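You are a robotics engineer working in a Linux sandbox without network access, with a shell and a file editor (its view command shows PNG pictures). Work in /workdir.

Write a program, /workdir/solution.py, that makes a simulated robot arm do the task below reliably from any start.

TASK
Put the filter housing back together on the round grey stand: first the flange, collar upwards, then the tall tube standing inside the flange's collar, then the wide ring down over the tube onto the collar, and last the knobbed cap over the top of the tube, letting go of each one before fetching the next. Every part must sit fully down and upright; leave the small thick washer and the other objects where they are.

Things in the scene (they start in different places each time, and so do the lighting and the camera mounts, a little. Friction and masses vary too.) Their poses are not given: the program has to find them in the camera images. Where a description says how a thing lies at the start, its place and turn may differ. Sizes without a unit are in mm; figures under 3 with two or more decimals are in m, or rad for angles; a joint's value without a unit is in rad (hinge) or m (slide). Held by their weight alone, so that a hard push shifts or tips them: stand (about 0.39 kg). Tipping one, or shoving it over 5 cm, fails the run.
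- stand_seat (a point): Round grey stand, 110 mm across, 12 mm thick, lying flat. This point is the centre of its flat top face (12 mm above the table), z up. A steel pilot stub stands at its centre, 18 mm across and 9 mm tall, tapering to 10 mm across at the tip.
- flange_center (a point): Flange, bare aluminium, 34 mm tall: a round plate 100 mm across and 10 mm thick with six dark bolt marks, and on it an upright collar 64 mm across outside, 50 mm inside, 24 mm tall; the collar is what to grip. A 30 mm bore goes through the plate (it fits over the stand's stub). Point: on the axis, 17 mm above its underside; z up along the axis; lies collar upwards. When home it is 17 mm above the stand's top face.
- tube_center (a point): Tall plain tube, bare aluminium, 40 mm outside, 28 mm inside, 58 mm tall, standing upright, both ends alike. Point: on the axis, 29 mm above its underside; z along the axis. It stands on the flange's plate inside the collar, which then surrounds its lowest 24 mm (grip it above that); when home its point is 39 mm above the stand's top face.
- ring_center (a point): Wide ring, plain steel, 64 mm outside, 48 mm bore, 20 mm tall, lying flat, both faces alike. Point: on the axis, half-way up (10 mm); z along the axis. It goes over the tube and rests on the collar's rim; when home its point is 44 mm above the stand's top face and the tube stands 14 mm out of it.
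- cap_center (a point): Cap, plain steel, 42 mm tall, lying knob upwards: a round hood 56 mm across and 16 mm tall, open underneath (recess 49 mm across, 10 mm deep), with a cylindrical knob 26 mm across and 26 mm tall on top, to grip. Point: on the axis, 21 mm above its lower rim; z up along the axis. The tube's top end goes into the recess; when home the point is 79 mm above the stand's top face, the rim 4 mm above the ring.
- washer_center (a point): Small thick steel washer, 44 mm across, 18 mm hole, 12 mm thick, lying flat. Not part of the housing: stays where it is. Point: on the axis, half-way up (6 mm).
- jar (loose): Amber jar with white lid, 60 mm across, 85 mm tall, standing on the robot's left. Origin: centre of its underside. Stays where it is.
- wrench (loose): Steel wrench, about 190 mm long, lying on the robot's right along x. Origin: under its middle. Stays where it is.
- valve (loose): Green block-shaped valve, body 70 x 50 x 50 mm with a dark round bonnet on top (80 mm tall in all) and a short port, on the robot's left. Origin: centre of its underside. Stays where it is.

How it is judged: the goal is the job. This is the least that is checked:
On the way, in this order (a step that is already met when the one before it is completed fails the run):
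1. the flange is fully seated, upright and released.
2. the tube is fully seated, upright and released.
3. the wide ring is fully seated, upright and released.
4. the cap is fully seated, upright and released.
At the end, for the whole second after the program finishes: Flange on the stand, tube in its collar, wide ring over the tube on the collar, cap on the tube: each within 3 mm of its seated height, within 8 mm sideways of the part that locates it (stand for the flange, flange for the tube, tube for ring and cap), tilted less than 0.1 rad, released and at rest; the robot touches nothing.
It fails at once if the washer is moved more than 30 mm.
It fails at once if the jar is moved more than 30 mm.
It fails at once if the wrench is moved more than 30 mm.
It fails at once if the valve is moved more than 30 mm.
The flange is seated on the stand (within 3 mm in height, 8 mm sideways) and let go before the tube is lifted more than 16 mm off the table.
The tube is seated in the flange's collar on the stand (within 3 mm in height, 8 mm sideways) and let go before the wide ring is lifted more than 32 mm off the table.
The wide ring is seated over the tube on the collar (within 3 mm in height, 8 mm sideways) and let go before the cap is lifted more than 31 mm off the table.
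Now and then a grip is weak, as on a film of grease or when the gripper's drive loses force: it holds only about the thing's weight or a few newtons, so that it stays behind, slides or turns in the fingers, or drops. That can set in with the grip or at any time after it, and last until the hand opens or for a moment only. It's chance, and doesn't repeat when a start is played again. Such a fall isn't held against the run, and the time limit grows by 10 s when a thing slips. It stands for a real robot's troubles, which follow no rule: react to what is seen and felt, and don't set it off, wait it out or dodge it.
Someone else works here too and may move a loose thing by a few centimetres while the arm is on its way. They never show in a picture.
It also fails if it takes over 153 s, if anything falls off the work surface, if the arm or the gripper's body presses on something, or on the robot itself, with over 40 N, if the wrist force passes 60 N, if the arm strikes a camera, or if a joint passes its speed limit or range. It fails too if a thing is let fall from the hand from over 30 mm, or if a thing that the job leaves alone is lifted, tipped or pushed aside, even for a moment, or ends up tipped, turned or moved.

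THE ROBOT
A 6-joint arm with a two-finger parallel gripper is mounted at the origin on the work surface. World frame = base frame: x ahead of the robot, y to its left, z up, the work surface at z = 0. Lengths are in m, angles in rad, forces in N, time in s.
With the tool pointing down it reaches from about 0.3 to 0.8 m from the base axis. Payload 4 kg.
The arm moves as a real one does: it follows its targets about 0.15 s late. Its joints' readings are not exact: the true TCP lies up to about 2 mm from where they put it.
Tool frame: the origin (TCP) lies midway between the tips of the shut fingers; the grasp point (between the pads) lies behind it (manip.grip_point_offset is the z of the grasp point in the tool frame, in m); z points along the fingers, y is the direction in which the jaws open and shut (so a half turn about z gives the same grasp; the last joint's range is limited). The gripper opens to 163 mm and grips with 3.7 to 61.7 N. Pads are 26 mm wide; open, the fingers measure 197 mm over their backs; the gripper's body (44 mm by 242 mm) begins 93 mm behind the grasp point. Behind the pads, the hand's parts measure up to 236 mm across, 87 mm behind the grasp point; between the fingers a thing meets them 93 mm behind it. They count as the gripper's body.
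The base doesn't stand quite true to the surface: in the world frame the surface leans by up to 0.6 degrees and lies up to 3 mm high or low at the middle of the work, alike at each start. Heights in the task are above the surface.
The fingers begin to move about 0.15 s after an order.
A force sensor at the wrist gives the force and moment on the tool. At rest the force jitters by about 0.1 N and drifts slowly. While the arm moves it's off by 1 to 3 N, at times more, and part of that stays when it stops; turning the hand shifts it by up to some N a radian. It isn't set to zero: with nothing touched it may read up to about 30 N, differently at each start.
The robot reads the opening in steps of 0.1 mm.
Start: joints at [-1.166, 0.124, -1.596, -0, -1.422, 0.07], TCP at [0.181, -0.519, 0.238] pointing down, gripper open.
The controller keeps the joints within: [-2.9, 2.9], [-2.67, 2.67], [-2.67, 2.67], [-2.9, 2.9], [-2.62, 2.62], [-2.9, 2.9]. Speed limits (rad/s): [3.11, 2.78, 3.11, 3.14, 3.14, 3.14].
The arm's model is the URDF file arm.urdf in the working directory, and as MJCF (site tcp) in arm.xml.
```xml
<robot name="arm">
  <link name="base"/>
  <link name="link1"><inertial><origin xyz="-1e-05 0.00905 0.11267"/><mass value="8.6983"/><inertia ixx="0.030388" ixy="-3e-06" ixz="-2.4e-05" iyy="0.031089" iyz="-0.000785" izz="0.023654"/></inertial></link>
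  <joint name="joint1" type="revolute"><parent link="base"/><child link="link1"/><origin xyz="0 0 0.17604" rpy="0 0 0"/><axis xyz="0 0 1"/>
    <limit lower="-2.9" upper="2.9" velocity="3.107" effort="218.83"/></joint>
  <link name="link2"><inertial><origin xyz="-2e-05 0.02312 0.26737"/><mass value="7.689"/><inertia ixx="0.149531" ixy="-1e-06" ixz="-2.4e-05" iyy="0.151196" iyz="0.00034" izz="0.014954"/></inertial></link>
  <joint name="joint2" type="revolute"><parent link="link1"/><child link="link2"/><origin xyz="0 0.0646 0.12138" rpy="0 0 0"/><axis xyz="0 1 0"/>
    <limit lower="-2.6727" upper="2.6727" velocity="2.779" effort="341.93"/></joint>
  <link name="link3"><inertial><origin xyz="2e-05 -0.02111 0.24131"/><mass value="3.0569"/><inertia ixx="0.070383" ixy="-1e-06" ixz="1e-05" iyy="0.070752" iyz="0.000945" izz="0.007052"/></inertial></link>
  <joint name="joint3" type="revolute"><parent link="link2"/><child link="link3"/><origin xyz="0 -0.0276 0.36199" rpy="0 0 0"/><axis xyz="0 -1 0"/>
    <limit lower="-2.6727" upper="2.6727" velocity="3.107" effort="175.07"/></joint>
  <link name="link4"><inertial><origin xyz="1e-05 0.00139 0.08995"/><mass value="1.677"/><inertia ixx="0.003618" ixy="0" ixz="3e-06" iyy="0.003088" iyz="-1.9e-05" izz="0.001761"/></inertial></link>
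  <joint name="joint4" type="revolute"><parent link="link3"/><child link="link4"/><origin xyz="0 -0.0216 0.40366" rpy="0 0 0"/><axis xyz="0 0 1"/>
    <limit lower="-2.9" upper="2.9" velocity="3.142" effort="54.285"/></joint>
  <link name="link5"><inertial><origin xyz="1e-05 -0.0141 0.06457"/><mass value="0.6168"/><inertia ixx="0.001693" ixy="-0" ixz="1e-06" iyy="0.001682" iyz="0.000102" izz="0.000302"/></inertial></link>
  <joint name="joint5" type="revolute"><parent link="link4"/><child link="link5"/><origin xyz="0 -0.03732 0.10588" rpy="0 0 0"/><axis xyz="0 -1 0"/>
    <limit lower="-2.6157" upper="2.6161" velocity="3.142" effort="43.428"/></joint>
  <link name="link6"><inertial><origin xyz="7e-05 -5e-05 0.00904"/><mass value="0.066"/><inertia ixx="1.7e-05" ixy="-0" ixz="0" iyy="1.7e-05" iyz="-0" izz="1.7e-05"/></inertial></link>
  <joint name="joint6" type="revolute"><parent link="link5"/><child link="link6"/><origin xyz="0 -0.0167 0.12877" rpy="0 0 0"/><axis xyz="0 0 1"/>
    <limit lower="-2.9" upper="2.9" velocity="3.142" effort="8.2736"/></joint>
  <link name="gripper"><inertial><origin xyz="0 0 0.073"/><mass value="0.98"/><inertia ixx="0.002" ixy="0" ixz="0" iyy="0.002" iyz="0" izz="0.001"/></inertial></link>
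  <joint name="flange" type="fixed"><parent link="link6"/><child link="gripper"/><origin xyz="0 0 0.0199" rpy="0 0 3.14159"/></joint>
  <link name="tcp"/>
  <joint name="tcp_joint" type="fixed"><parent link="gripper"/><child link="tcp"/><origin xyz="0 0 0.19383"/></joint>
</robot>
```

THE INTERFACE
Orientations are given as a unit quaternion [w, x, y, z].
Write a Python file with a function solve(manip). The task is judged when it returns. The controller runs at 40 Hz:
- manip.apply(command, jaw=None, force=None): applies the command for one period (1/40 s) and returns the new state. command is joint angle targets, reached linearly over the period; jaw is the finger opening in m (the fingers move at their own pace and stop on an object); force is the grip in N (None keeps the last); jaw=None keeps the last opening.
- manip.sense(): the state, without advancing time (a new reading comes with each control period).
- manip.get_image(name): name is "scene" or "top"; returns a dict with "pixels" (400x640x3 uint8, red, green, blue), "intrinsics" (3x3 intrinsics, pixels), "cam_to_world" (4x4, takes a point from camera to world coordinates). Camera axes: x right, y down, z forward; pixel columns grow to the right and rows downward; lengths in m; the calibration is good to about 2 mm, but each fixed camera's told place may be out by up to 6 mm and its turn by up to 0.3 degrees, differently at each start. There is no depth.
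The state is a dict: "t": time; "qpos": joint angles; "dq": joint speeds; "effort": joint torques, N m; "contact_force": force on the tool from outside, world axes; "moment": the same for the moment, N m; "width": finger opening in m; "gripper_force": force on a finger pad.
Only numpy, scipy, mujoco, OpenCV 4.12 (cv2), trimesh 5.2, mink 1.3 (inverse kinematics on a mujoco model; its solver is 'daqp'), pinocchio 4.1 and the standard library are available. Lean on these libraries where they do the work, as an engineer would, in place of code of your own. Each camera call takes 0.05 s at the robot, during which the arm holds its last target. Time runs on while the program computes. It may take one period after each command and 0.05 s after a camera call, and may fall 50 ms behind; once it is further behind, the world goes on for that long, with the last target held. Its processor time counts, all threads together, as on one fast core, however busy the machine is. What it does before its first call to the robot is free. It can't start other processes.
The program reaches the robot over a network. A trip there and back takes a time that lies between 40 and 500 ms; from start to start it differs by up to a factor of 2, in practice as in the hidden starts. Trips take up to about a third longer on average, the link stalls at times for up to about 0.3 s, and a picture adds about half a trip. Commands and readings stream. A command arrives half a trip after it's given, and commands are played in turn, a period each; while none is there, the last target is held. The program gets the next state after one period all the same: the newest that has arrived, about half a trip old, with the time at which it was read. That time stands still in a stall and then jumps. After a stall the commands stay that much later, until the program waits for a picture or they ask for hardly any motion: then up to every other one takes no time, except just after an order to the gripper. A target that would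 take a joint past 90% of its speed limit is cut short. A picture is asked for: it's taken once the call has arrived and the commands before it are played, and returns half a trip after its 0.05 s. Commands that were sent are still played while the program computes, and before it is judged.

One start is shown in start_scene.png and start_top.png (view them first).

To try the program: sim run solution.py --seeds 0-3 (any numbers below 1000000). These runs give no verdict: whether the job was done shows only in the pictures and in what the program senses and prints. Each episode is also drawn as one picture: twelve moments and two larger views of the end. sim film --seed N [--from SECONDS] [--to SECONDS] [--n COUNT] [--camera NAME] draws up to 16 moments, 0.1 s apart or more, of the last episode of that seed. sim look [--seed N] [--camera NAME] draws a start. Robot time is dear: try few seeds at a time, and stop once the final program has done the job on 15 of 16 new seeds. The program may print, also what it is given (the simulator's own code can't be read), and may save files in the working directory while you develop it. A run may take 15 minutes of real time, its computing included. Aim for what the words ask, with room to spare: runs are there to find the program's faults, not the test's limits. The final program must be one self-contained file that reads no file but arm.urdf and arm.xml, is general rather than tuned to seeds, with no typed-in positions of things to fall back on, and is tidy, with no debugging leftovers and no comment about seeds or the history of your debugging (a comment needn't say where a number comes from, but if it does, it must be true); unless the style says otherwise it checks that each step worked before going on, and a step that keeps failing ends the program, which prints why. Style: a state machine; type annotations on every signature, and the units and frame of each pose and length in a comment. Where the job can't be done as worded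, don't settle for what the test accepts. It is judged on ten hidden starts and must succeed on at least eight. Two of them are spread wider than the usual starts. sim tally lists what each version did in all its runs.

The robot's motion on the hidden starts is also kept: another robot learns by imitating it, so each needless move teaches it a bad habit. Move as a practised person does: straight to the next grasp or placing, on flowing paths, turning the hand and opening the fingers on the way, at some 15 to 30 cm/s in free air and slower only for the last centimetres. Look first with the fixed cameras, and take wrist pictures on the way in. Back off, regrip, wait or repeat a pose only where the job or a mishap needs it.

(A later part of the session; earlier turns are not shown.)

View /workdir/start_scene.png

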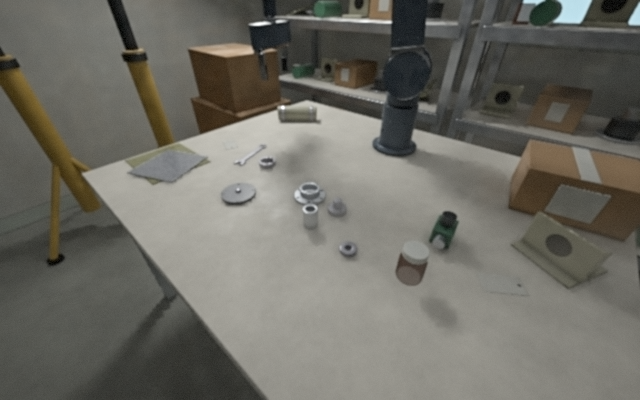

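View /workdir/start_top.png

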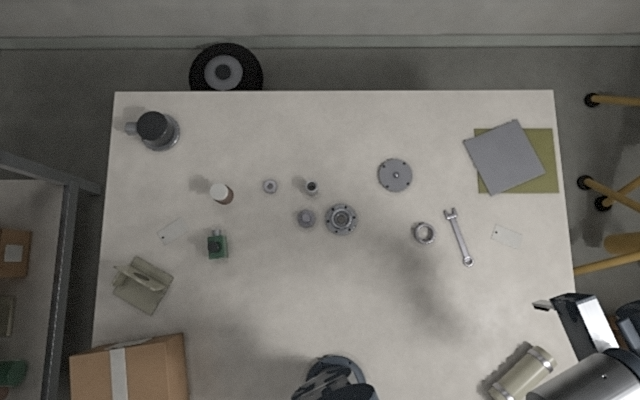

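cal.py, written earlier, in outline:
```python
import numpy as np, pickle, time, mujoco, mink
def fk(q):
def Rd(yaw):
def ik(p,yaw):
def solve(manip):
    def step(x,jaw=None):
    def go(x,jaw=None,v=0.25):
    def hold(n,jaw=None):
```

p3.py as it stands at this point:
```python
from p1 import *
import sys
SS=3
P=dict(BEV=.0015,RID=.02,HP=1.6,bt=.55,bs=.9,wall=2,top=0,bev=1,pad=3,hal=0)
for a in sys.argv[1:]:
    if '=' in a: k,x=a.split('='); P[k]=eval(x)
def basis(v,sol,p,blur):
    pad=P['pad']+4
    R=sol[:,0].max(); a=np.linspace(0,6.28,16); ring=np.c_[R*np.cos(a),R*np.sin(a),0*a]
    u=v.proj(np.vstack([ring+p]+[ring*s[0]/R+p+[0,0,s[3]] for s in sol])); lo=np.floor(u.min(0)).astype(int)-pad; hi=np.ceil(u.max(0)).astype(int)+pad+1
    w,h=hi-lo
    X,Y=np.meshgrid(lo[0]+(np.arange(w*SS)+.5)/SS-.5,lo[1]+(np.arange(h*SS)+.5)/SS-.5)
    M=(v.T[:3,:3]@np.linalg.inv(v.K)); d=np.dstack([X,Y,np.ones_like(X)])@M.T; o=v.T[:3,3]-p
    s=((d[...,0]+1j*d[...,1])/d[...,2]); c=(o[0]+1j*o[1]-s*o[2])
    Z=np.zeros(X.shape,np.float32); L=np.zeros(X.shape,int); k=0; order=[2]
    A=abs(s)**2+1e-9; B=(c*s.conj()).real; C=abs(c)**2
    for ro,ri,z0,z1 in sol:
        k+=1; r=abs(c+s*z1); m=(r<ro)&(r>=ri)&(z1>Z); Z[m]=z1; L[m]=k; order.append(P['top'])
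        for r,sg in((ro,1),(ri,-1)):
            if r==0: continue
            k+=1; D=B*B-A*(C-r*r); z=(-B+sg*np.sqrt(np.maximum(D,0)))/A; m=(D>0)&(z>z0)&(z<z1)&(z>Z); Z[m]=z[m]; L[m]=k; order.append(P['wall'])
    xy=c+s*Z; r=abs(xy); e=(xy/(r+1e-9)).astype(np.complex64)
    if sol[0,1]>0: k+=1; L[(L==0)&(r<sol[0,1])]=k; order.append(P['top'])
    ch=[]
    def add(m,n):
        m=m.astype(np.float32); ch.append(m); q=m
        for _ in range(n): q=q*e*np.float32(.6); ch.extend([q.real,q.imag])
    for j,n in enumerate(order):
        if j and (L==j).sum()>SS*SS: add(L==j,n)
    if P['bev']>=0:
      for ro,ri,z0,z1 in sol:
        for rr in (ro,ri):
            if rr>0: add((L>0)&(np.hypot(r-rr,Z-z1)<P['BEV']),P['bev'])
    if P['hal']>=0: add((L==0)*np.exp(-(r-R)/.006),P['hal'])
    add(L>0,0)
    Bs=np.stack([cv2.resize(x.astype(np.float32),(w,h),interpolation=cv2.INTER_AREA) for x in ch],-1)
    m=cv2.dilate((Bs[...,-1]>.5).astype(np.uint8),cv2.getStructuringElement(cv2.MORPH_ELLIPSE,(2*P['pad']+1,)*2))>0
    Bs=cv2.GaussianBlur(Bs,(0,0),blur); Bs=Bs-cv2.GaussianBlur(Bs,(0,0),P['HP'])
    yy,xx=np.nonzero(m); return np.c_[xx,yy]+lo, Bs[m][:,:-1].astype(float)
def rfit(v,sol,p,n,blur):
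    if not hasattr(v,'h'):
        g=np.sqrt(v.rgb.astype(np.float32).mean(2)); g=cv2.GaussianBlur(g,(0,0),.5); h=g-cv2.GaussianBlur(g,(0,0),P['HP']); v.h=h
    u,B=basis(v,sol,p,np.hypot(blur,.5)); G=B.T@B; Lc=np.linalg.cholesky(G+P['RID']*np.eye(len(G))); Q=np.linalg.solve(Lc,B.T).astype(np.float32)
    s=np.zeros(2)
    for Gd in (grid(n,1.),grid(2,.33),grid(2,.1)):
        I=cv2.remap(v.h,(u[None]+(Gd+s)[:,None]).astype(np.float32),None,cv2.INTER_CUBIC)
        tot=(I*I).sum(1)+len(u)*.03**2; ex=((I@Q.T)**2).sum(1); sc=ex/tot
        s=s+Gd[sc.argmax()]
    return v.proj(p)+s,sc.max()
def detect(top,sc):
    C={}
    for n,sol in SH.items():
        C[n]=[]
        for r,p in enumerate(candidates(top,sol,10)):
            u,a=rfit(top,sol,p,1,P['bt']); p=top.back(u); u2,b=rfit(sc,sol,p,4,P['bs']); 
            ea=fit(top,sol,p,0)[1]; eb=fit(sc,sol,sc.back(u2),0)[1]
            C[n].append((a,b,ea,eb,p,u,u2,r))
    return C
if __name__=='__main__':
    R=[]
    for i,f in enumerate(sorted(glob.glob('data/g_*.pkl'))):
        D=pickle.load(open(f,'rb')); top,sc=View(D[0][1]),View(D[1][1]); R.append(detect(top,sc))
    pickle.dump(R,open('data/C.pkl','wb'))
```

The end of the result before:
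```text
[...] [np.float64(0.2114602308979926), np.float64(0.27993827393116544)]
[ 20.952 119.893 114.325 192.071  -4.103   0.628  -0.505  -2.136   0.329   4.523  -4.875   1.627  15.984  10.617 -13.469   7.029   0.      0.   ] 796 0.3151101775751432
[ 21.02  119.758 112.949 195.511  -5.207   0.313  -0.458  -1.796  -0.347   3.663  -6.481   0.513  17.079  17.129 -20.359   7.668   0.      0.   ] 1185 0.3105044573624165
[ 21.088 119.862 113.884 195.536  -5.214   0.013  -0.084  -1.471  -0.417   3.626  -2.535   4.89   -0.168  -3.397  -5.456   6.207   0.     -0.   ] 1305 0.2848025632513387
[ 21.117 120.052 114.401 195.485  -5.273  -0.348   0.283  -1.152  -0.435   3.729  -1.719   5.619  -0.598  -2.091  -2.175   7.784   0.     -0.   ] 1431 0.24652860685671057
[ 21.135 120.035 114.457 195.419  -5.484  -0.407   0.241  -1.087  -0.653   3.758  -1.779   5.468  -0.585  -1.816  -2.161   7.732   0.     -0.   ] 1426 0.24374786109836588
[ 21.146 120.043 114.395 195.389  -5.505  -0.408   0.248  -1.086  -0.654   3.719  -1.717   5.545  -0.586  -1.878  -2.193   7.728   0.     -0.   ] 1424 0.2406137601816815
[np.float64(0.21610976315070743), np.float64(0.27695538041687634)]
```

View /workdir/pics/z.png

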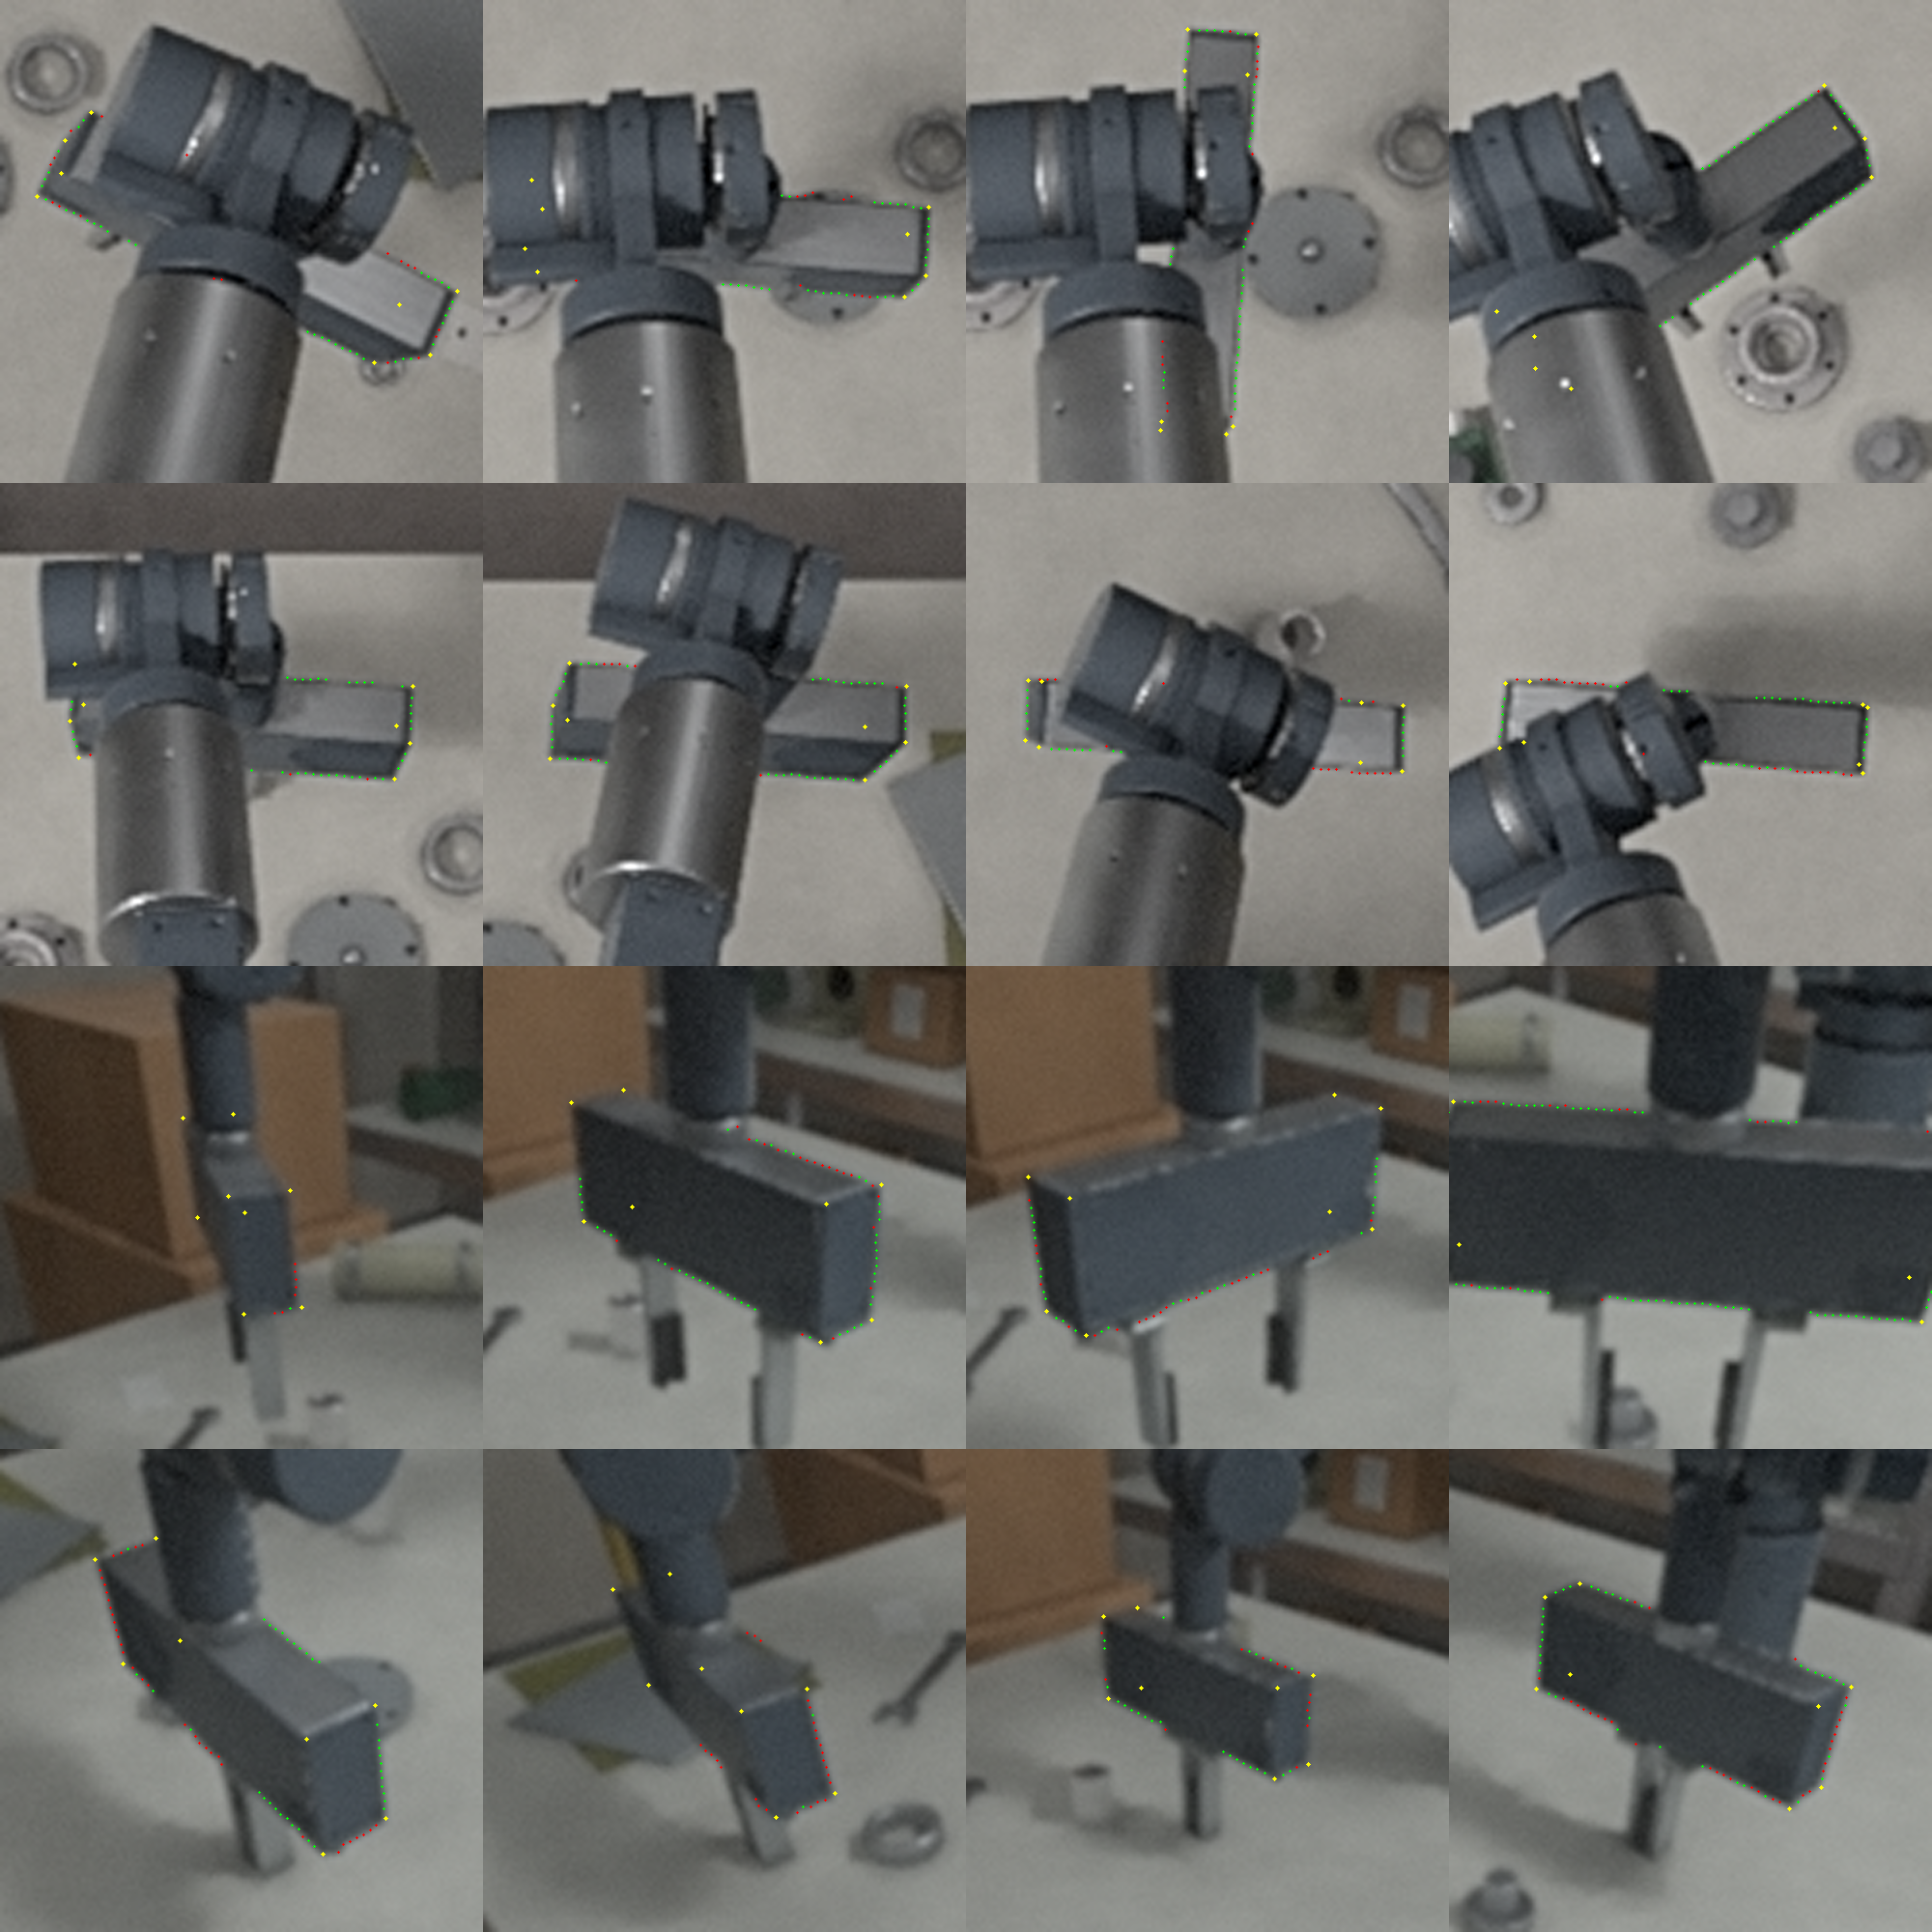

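```bash
cd /workdir; cat > h2.py <<'E'
from p3 import *
from cal import fk
from scipy.optimize import least_squares
from scipy.spatial.transform import Rotation as Ro
log,pics=pickle.load(open(sorted(glob.glob('data/c_*.pkl'))[0],'rb'))
R0=pickle.load(open('data/R.pkl','rb'))[0]; R0.pop('jar')
S=np.array(list(itertools.product((-1,1),(-1,1),(0,1))))
def corners(x,q):
    dm=x[:4];p,R=fk(q+x[16:22]); return p+np.c_[S[:,0]*dm[0],S[:,1]*dm[1],-np.where(S[:,2],dm[3],dm[2])]@R.T
def pr(x,im,P):
    K=im['intrinsics']; c=int(K[0,0]<300); d=x[4+6*c:10+6*c]; T=im['cam_to_world']
    p=(P-T[:3,3]-d[:3])@Ro.from_rotvec(d[3:]).as_matrix()@T[:3,:3]; p=p[...,:2]/p[...,2:]
    p=p*(1+x[24+c]+x[22+c]*(p*p).sum(-1,keepdims=True)); return p*K[0,0]+K[:2,2]
def run(wq,wk,wf):
  x=np.r_[.021,.120,.1145,.195,np.zeros(22),0,np.ravel([c[4][:2] for c in R0.values()])]
  x[4:16]=np.array([-5.5,-.4,.2,-1,-.6,3.7,-1.7,5.5,-.6,-1.9,-2.2,7.7])/1000
  for it in range(3):
    obs=[]
    for s,*ims in pics[1:]:
        for c,im in enumerate(ims):
            g=im['pixels'].astype(np.float32).mean(2); u=pr(x,im,corners(x,s['qpos'])); O=[]
            h=cv2.convexHull(u.astype(np.float32),returnPoints=False).ravel()
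            for a,b in zip(h,np.roll(h,-1)):
                L=np.linalg.norm(u[b]-u[a]); t=(u[b]-u[a])/L; n=np.array([t[1],-t[0]]); n*=np.sign(n@(u[a]-u.mean(0)))
                for f in np.arange(3,L-2,2)/L:
                    w=3; o=np.arange(-w,w+.01,.25); pt=u[a]+f*(u[b]-u[a]); pf=cv2.remap(g,(pt+o[:,None]*n)[None].astype(np.float32),None,cv2.INTER_CUBIC)[0]
                    d=pf[4:]-pf[:-4]; k=d.argmax()
                    if 0<k<len(d)-1 and d[k]>15 and pf[-1]>100:
                        off=o[k+2]+.125*(d[k+1]-d[k-1])/(2*d[k]-d[k+1]-d[k-1]); O.append((a,b,f,*n,*(pt+off*n)))
            if O: obs.append((c,s['qpos'],im,np.array(O)))
    def res(x,sp=False):
        r=[]
        for c,q,im,O in obs:
            u=pr(x,im,corners(x,q)); a,b=O[:,:2].T.astype(int); r.append(((u[a]+O[:,2:3]*(u[b]-u[a])-O[:,5:])*O[:,3:5]).sum(1))
        xy=x[27:].reshape(-1,2); Pp=np.c_[xy,tz(*xy.T)+x[26]]
        pa=[(pr(x,pics[0][1+c],Pp)-[o[5+c] for o in R0.values()]).ravel() for c in (0,1)]
        if sp: return r,pa
        return np.r_[np.concatenate(r),2*pa[0],2*pa[1]]
    def full(x):
        r=res(x); r=np.sign(r)*.3*np.sqrt(np.log1p((r/.3)**2))
        return np.r_[r,x[4:16]/.003*.3,x[16:22]*wq,x[22:24]*wk,x[24:26]*wf,x[26]*100]
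    o=least_squares(full,x,x_scale=.001); x=o.x
  r,pa=res(x,True)
  print('box',x[:4]*1e3,'\n cams',x[4:16]*1e3,'\n q',x[16:22]*1e3,'k',x[22:24],'f',x[24:26],'dz',x[26]*1e3,'cost',o.cost)
  print(' med',[np.median(abs(np.concatenate([a for a,ob in zip(r,obs) if ob[0]==c]))) for c in (0,1)],'\n',pa[0],'\n',pa[1]); return x
run(1e6,1e6,1e6); run(300,1e6,1e6); run(1e6,1,1); x=run(300,1,1)
row=[]
for s,t,im in pics[2:7]+pics[8:11]:
    p,R=fk(s['qpos']+x[16:22]); ce=np.round(pr(x,im,p+[0,0,.06])); W=125
    z=cv2.resize(cv2.getRectSubPix(im['pixels'],(W,W),tuple(ce)),None,fx=4,fy=4,interpolation=cv2.INTER_CUBIC); m=lambda p:tuple(np.round((p-ce+W/2)*4-.5).astype(int))
    for a,b,c,d in itertools.product((-.013,.013),(-1,1),(0,.017),(0,-.1045)): cv2.circle(z,m(pr(x,im,p+R@[a,b*(s['width']/2+c),d])),1,(255,255,0),-1)
    row.append(z)
cv2.imwrite('pics/z.png',np.vstack([np.hstack(row[:4]),np.hstack(row[4:])])[:,:,::-1])
E
export OPENBLAS_NUM_THREADS=1; python h2.py
```

View /workdir/pics/z.png

```text
box [ 21.13  120.047 112.922 193.953] 
 cams [-5.07  -0.396 -1.142 -1.098 -0.195  3.824 -1.756  5.387 -2.102 -2.033 -2.269  7.368] 
 q [-0.  0. -0. -0.  0.  0.] k [ 0. -0.] f [-0. -0.] dz 2.7950810409896034 cost 62.384807690021496
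 med [np.float64(0.2302357469929369), np.float64(0.2969053025268321)] 
 [-0.05   0.006 -0.001  0.034  0.017 -0.083  0.052 -1.744 -0.034 -0.004  0.015  0.088] 
 [-0.588 -0.374 -1.13   0.793  0.189 -0.163  0.043  0.063 -1.103 -0.038 -0.744  0.109]
box [ 21.111 120.024 114.194 195.255] 
 cams [-4.921 -0.966 -0.686 -1.042  0.406  2.016 -0.274  3.818 -2.374 -4.769 -2.776  3.725] 
 q [-1.052  1.326 -0.767 -2.133  0.309  6.597] k [ 0. -0.] f [-0.  0.] dz 3.100217440540042 cost 56.03554491561664
 med [np.float64(0.19200629000485303), np.float64(0.2383321665491277)] 
 [-0.119  0.019  0.033  1.035  0.053 -0.021  0.036 -2.092 -0.045 -0.002 -0.139  0.054] 
 [-0.263 -0.15   0.007  0.045  0.294  0.083  0.032  0.538 -0.802 -0.046 -0.174  0.004]
box [ 21.048 120.072 115.2   196.599] 
 cams [-3.769 -0.751 -4.416 -0.783  0.175  3.857 -3.557  3.812 -1.246 -2.457 -3.378  7.515] 
 q [-0.  0.  0. -0.  0.  0.] k [ 0.    -0.038] f [-0.006 -0.001] dz 5.177091058933926 cost 61.91489471418193
 med [np.float64(0.22442611136269647), np.float64(0.29073653803268196)] 
 [-0.055  0.014  0.066  1.199  0.009 -0.056  0.076 -1.951 -0.054 -0.008 -0.016  0.091] 
 [-0.47  -0.41   0.024  0.066  0.362 -0.242  0.056  0.15  -0.787 -0.065 -0.412  0.065]
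box [ 21.073 120.03  115.843 197.065] 
 cams [-3.962 -1.057 -3.671 -0.95   0.578  2.178 -1.203  2.928 -1.148 -4.783 -3.321  3.626] 
 q [-1.001  1.082 -0.617 -1.843  0.192  6.77 ] k [ 0.003 -0.027] f [-0.006  0.001] dz 4.799535870033542 cost 55.01393633771094
 med [np.float64(0.18468955988894026), np.float64(0.2423334126431854)] 
 [-0.085  0.009 -0.028  0.057  0.036 -0.044  0.036 -1.989 -0.03   0.022 -0.013  0.054] 
 [-0.378 -0.127 -0.444  0.92   0.244  0.     0.032  0.552 -0.611 -0.003 -0.038  0.041]
```

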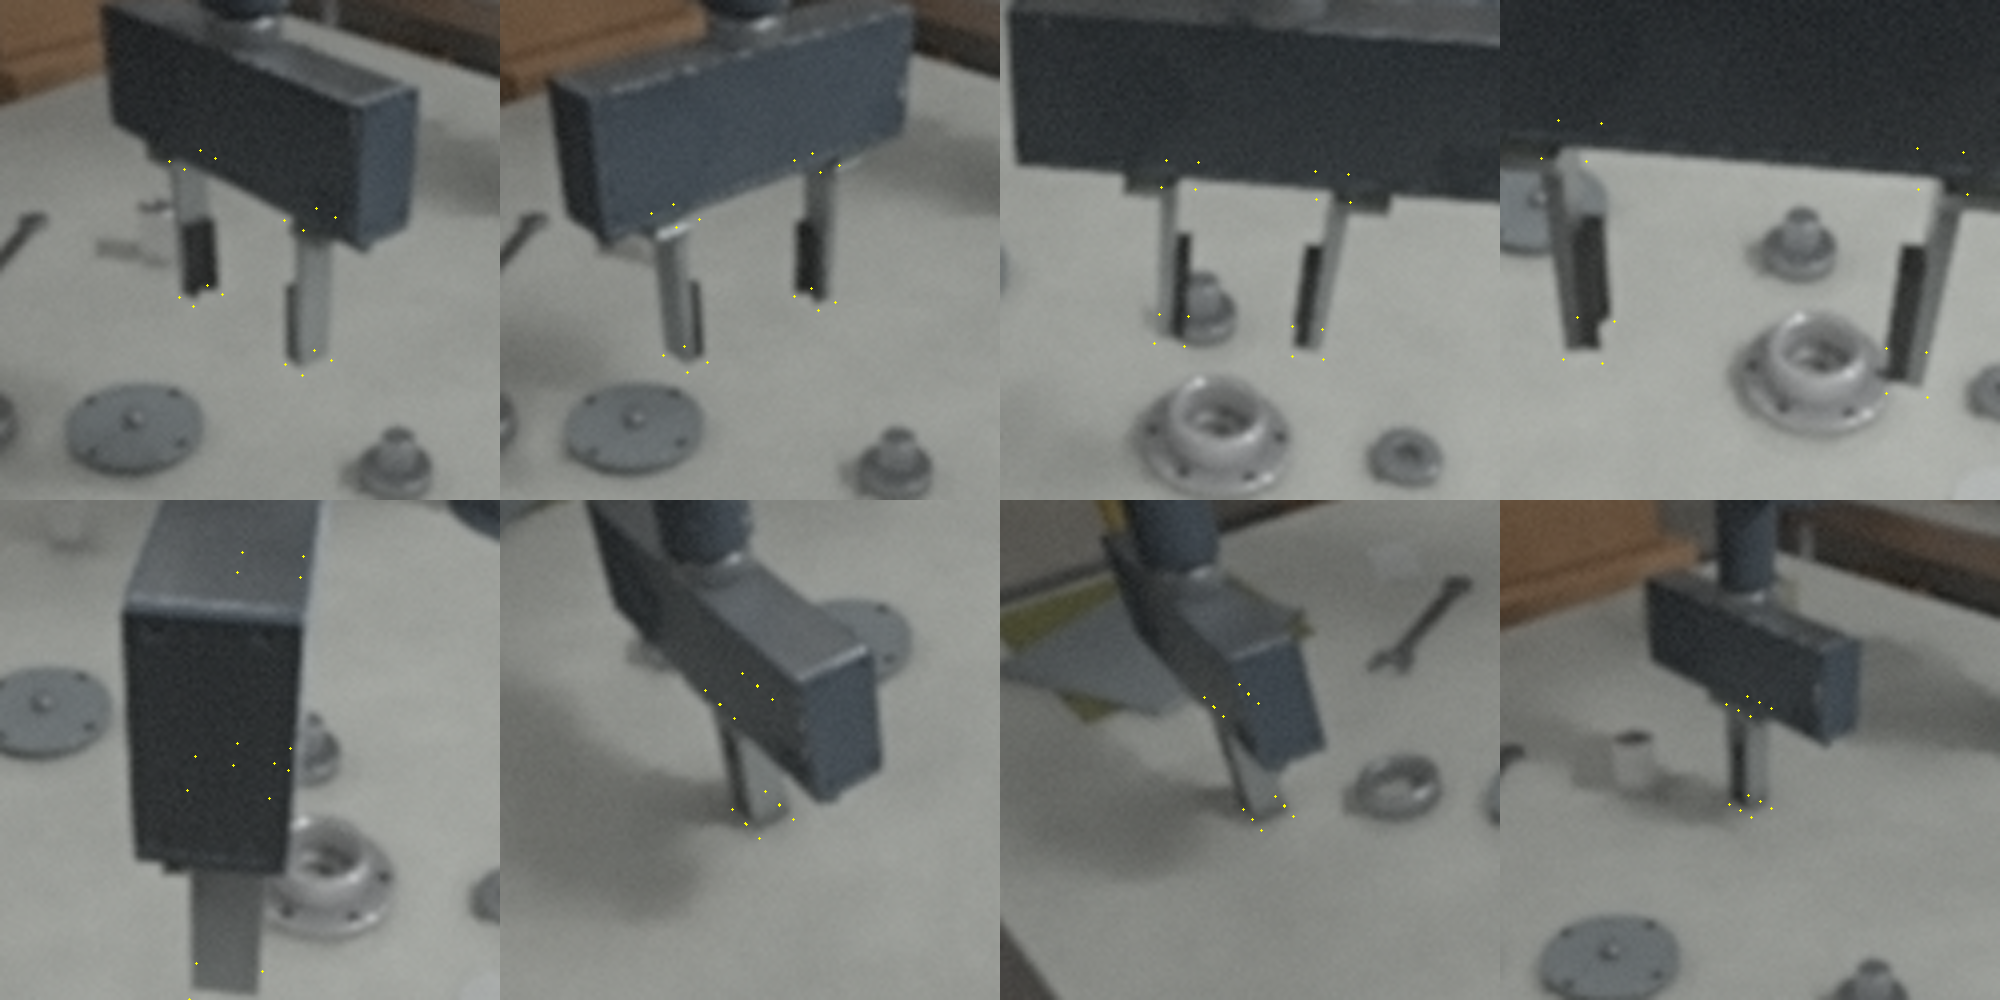

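```bash
cd /workdir; python - <<'E'
s=open('p3.py').read()
s=s.replace("hal=0)","hal=0,mk=1,sh=0,ew=0,rob=0,pre=.5,gam=.5,SS=3)")
s=s.replace("    if P['hal']>=0","""    if P['mk'] and R>.045:
        k,rm=(4,.046) if R>.052 else (6,.042); m=((L==1)*np.exp(-.5*((r-rm)/.0025)**2)).astype(np.float32); ch.append(m)
        for j in range(1,5 if k==6 else 7): q=m*e**(k*j); ch.extend([q.real,q.imag])
    if P['hal']>=0""")
s=s.replace("    pad=P['pad']+4","    SS=P['SS'];pad=P['pad']+4")
s=s.replace("g=np.sqrt(v.rgb.astype(np.float32).mean(2)); g=cv2.GaussianBlur(g,(0,0),.5); h=g-cv2.GaussianBlur(g,(0,0),P['HP']); v.h=h","g=np.sqrt(v.rgb.astype(np.float32).mean(2)); g=cv2.GaussianBlur(g,(0,0),P['pre']); h=g-cv2.GaussianBlur(g,(0,0),P['HP']); v.h=h/np.sqrt(1+P['rob']*cv2.GaussianBlur(h*h,(0,0),1.5)/.15**2)").replace("np.hypot(blur,.5)","np.hypot(blur,P['pre'])")
s=s.replace("sc=ex/tot\n","sc=ex/tot\n        if P['ew']: sc=sc+P['ew']*scores(v,tm,Gd+s)\n").replace("    s=np.zeros(2)\n","    s=np.zeros(2); tm=template(v,sol,p) if P['ew'] else 0\n")
open('p3.py','w').write(s)
E
cat > lab.py <<'E'
from p3 import *
CS=pickle.load(open('data/C.pkl','rb')); R=[]; ims=[]
for i,f in enumerate(sorted(glob.glob('data/g_*.pkl'))):
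    D=pickle.load(open(f,'rb')); top=View(D[0][1]); C=CS[i]; res={}
    g=top.g; bh=cv2.morphologyEx(g,cv2.MORPH_BLACKHAT,np.ones((5,5)))
    def marks(c,rm=.042):
        a=np.arange(120)*np.pi/60; u=top.proj(c[4]+np.c_[rm*np.cos(a),rm*np.sin(a),0*a+.01]); b=cv2.remap(bh,u[None].astype(np.float32),None,1).reshape(6,20)
        m=np.sort(b,0)[1]; return m.max()-np.median(b)
    for n in ['stand','flange','tube','ring','cap','washer']:
        sco=lambda c:sum(c[:4])+(4*marks(c) if n=='flange' else 0)
        L=sorted([c for c in C[n] if not any(np.linalg.norm(c[4]-o[4])<.8*(SH[n][0,0]+SH[m][0,0]) for m,o in res.items())],key=lambda c:-sco(c))
        res[n]=L[0]
        if n=='flange': print(i,np.array([[marks(L[0],r) for r in (.039,.040,.041,.042,.043,.044)]]),max(marks(c) for c in L[1:] if np.linalg.norm(c[4]-L[0][4])>.02))
    if i in (4,9,17,31):
        print({n:c[5].round() for n,c in res.items()})
    R.append(res)
    im=top.rgb[120:310,170:500].copy()
    for n,c in res.items(): cv2.putText(im,n[:2],(int(c[5][0]-170+8),int(c[5][1]-120-8)),0,.4,(255,0,0))
    ims.append(im)
ims+=[0*im]*2
cv2.imwrite('pics/z.png',np.vstack([np.hstack(ims[5*r:5*r+5]) for r in range(8)])[:,:,::-1]); pickle.dump(R,open('data/R.pkl','wb'))
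E
sed -i 's/rfit(top,sol,p,1,P/rfit(top,sol,p,3,P/' p3.py; export OPENBLAS_NUM_THREADS=1; python p3.py ew=1; python lab.py
```

View /workdir/pics/z.png

```text
0 [[0.293 0.418 0.571 0.64  0.561 0.477]] 0.004060694
1 [[0.286 0.385 0.508 0.417 0.371 0.299]] 0.01485398
2 [[0.362 0.529 0.686 0.676 0.652 0.57 ]] 0.0060419645
3 [[0.355 0.479 0.615 0.698 0.561 0.419]] 0.0033203415
4 [[0.345 0.468 0.617 0.64  0.571 0.433]] 0.03745457
{'stand': array([242., 258.]), 'flange': array([216., 210.]), 'tube': array([414., 225.]), 'ring': array([330., 160.]), 'cap': array([330., 202.]), 'washer': array([385., 168.])}
5 [[0.337 0.43  0.516 0.519 0.462 0.411]] 0.00931669
6 [[0.399 0.587 0.742 0.781 0.665 0.511]] 0.008103276
7 [[0.373 0.514 0.615 0.586 0.542 0.434]] 0.008435387
8 [[0.236 0.301 0.355 0.416 0.384 0.292]] 0.004675367
9 [[0.298 0.464 0.644 0.548 0.604 0.467]] 0.011218713
{'stand': array([397., 213.]), 'flange': array([348., 222.]), 'tube': array([237., 206.]), 'ring': array([242., 230.]), 'cap': array([334., 169.]), 'washer': array([386., 256.])}
10 [[0.33  0.453 0.535 0.605 0.551 0.473]] 0.016892025
11 [[0.248 0.406 0.508 0.566 0.54  0.414]] 0.0068267826
12 [[0.303 0.406 0.48  0.558 0.481 0.378]] 0.006035012
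13 [[0.324 0.424 0.479 0.523 0.484 0.364]] 0.044270847
14 [[0.361 0.506 0.633 0.716 0.595 0.455]] 0.005671967
15 [[0.357 0.549 0.584 0.621 0.572 0.476]] 0.016560646
16 [[0.383 0.499 0.556 0.637 0.514 0.408]] 0.0055224374
17 [[0.308 0.395 0.491 0.53  0.428 0.369]] 0.012635051
{'stand': array([277., 176.]), 'flange': array([322., 223.]), 'tube': array([366., 171.]), 'ring': array([429., 263.]), 'cap': array([410., 194.]), 'washer': array([257., 236.])}
18 [[0.309 0.474 0.547 0.559 0.541 0.38 ]] 0.008710004
19 [[0.37  0.466 0.587 0.644 0.598 0.5  ]] 0.008326776
20 [[0.324 0.482 0.537 0.643 0.57  0.504]] 0.005485704
21 [[0.263 0.337 0.401 0.457 0.423 0.319]] 0.006188398
22 [[0.368 0.479 0.55  0.646 0.636 0.542]] 0.013247991
23 [[0.314 0.485 0.631 0.633 0.568 0.463]] 0.024747577
24 [[0.308 0.399 0.455 0.452 0.395 0.332]] 0.0028285487
25 [[0.317 0.418 0.527 0.586 0.496 0.445]] 0.0054547656
26 [[0.289 0.386 0.462 0.448 0.384 0.312]] 0.0066014854
27 [[0.27  0.422 0.499 0.538 0.541 0.372]] 0.016607173
28 [[0.337 0.439 0.564 0.63  0.534 0.477]] 0.009710866
29 [[0.356 0.504 0.645 0.7   0.59  0.486]] 0.0044701844
30 [[0.382 0.508 0.659 0.651 0.559 0.415]] 0.021601597
31 [[0.363 0.575 0.684 0.684 0.634 0.545]] 0.0053993315
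{'stand': array([366., 174.]), 'flange': array([325., 198.]), 'tube': array([346., 145.]), 'ring': array([282., 190.]), 'cap': array([406., 237.]), 'washer': array([241., 239.])}
32 [[0.23  0.313 0.374 0.427 0.415 0.331]] 0.00832543
33 [[0.319 0.488 0.554 0.628 0.597 0.536]] 0.0020613074
34 [[0.297 0.41  0.472 0.493 0.456 0.379]] 0.0048649777
35 [[0.212 0.336 0.452 0.536 0.569 0.434]] 0.022877462
36 [[0.299 0.408 0.517 0.516 0.486 0.395]] 0.0043480303
37 [[0.285 0.427 0.503 0.582 0.507 0.406]] 0.011852991
```

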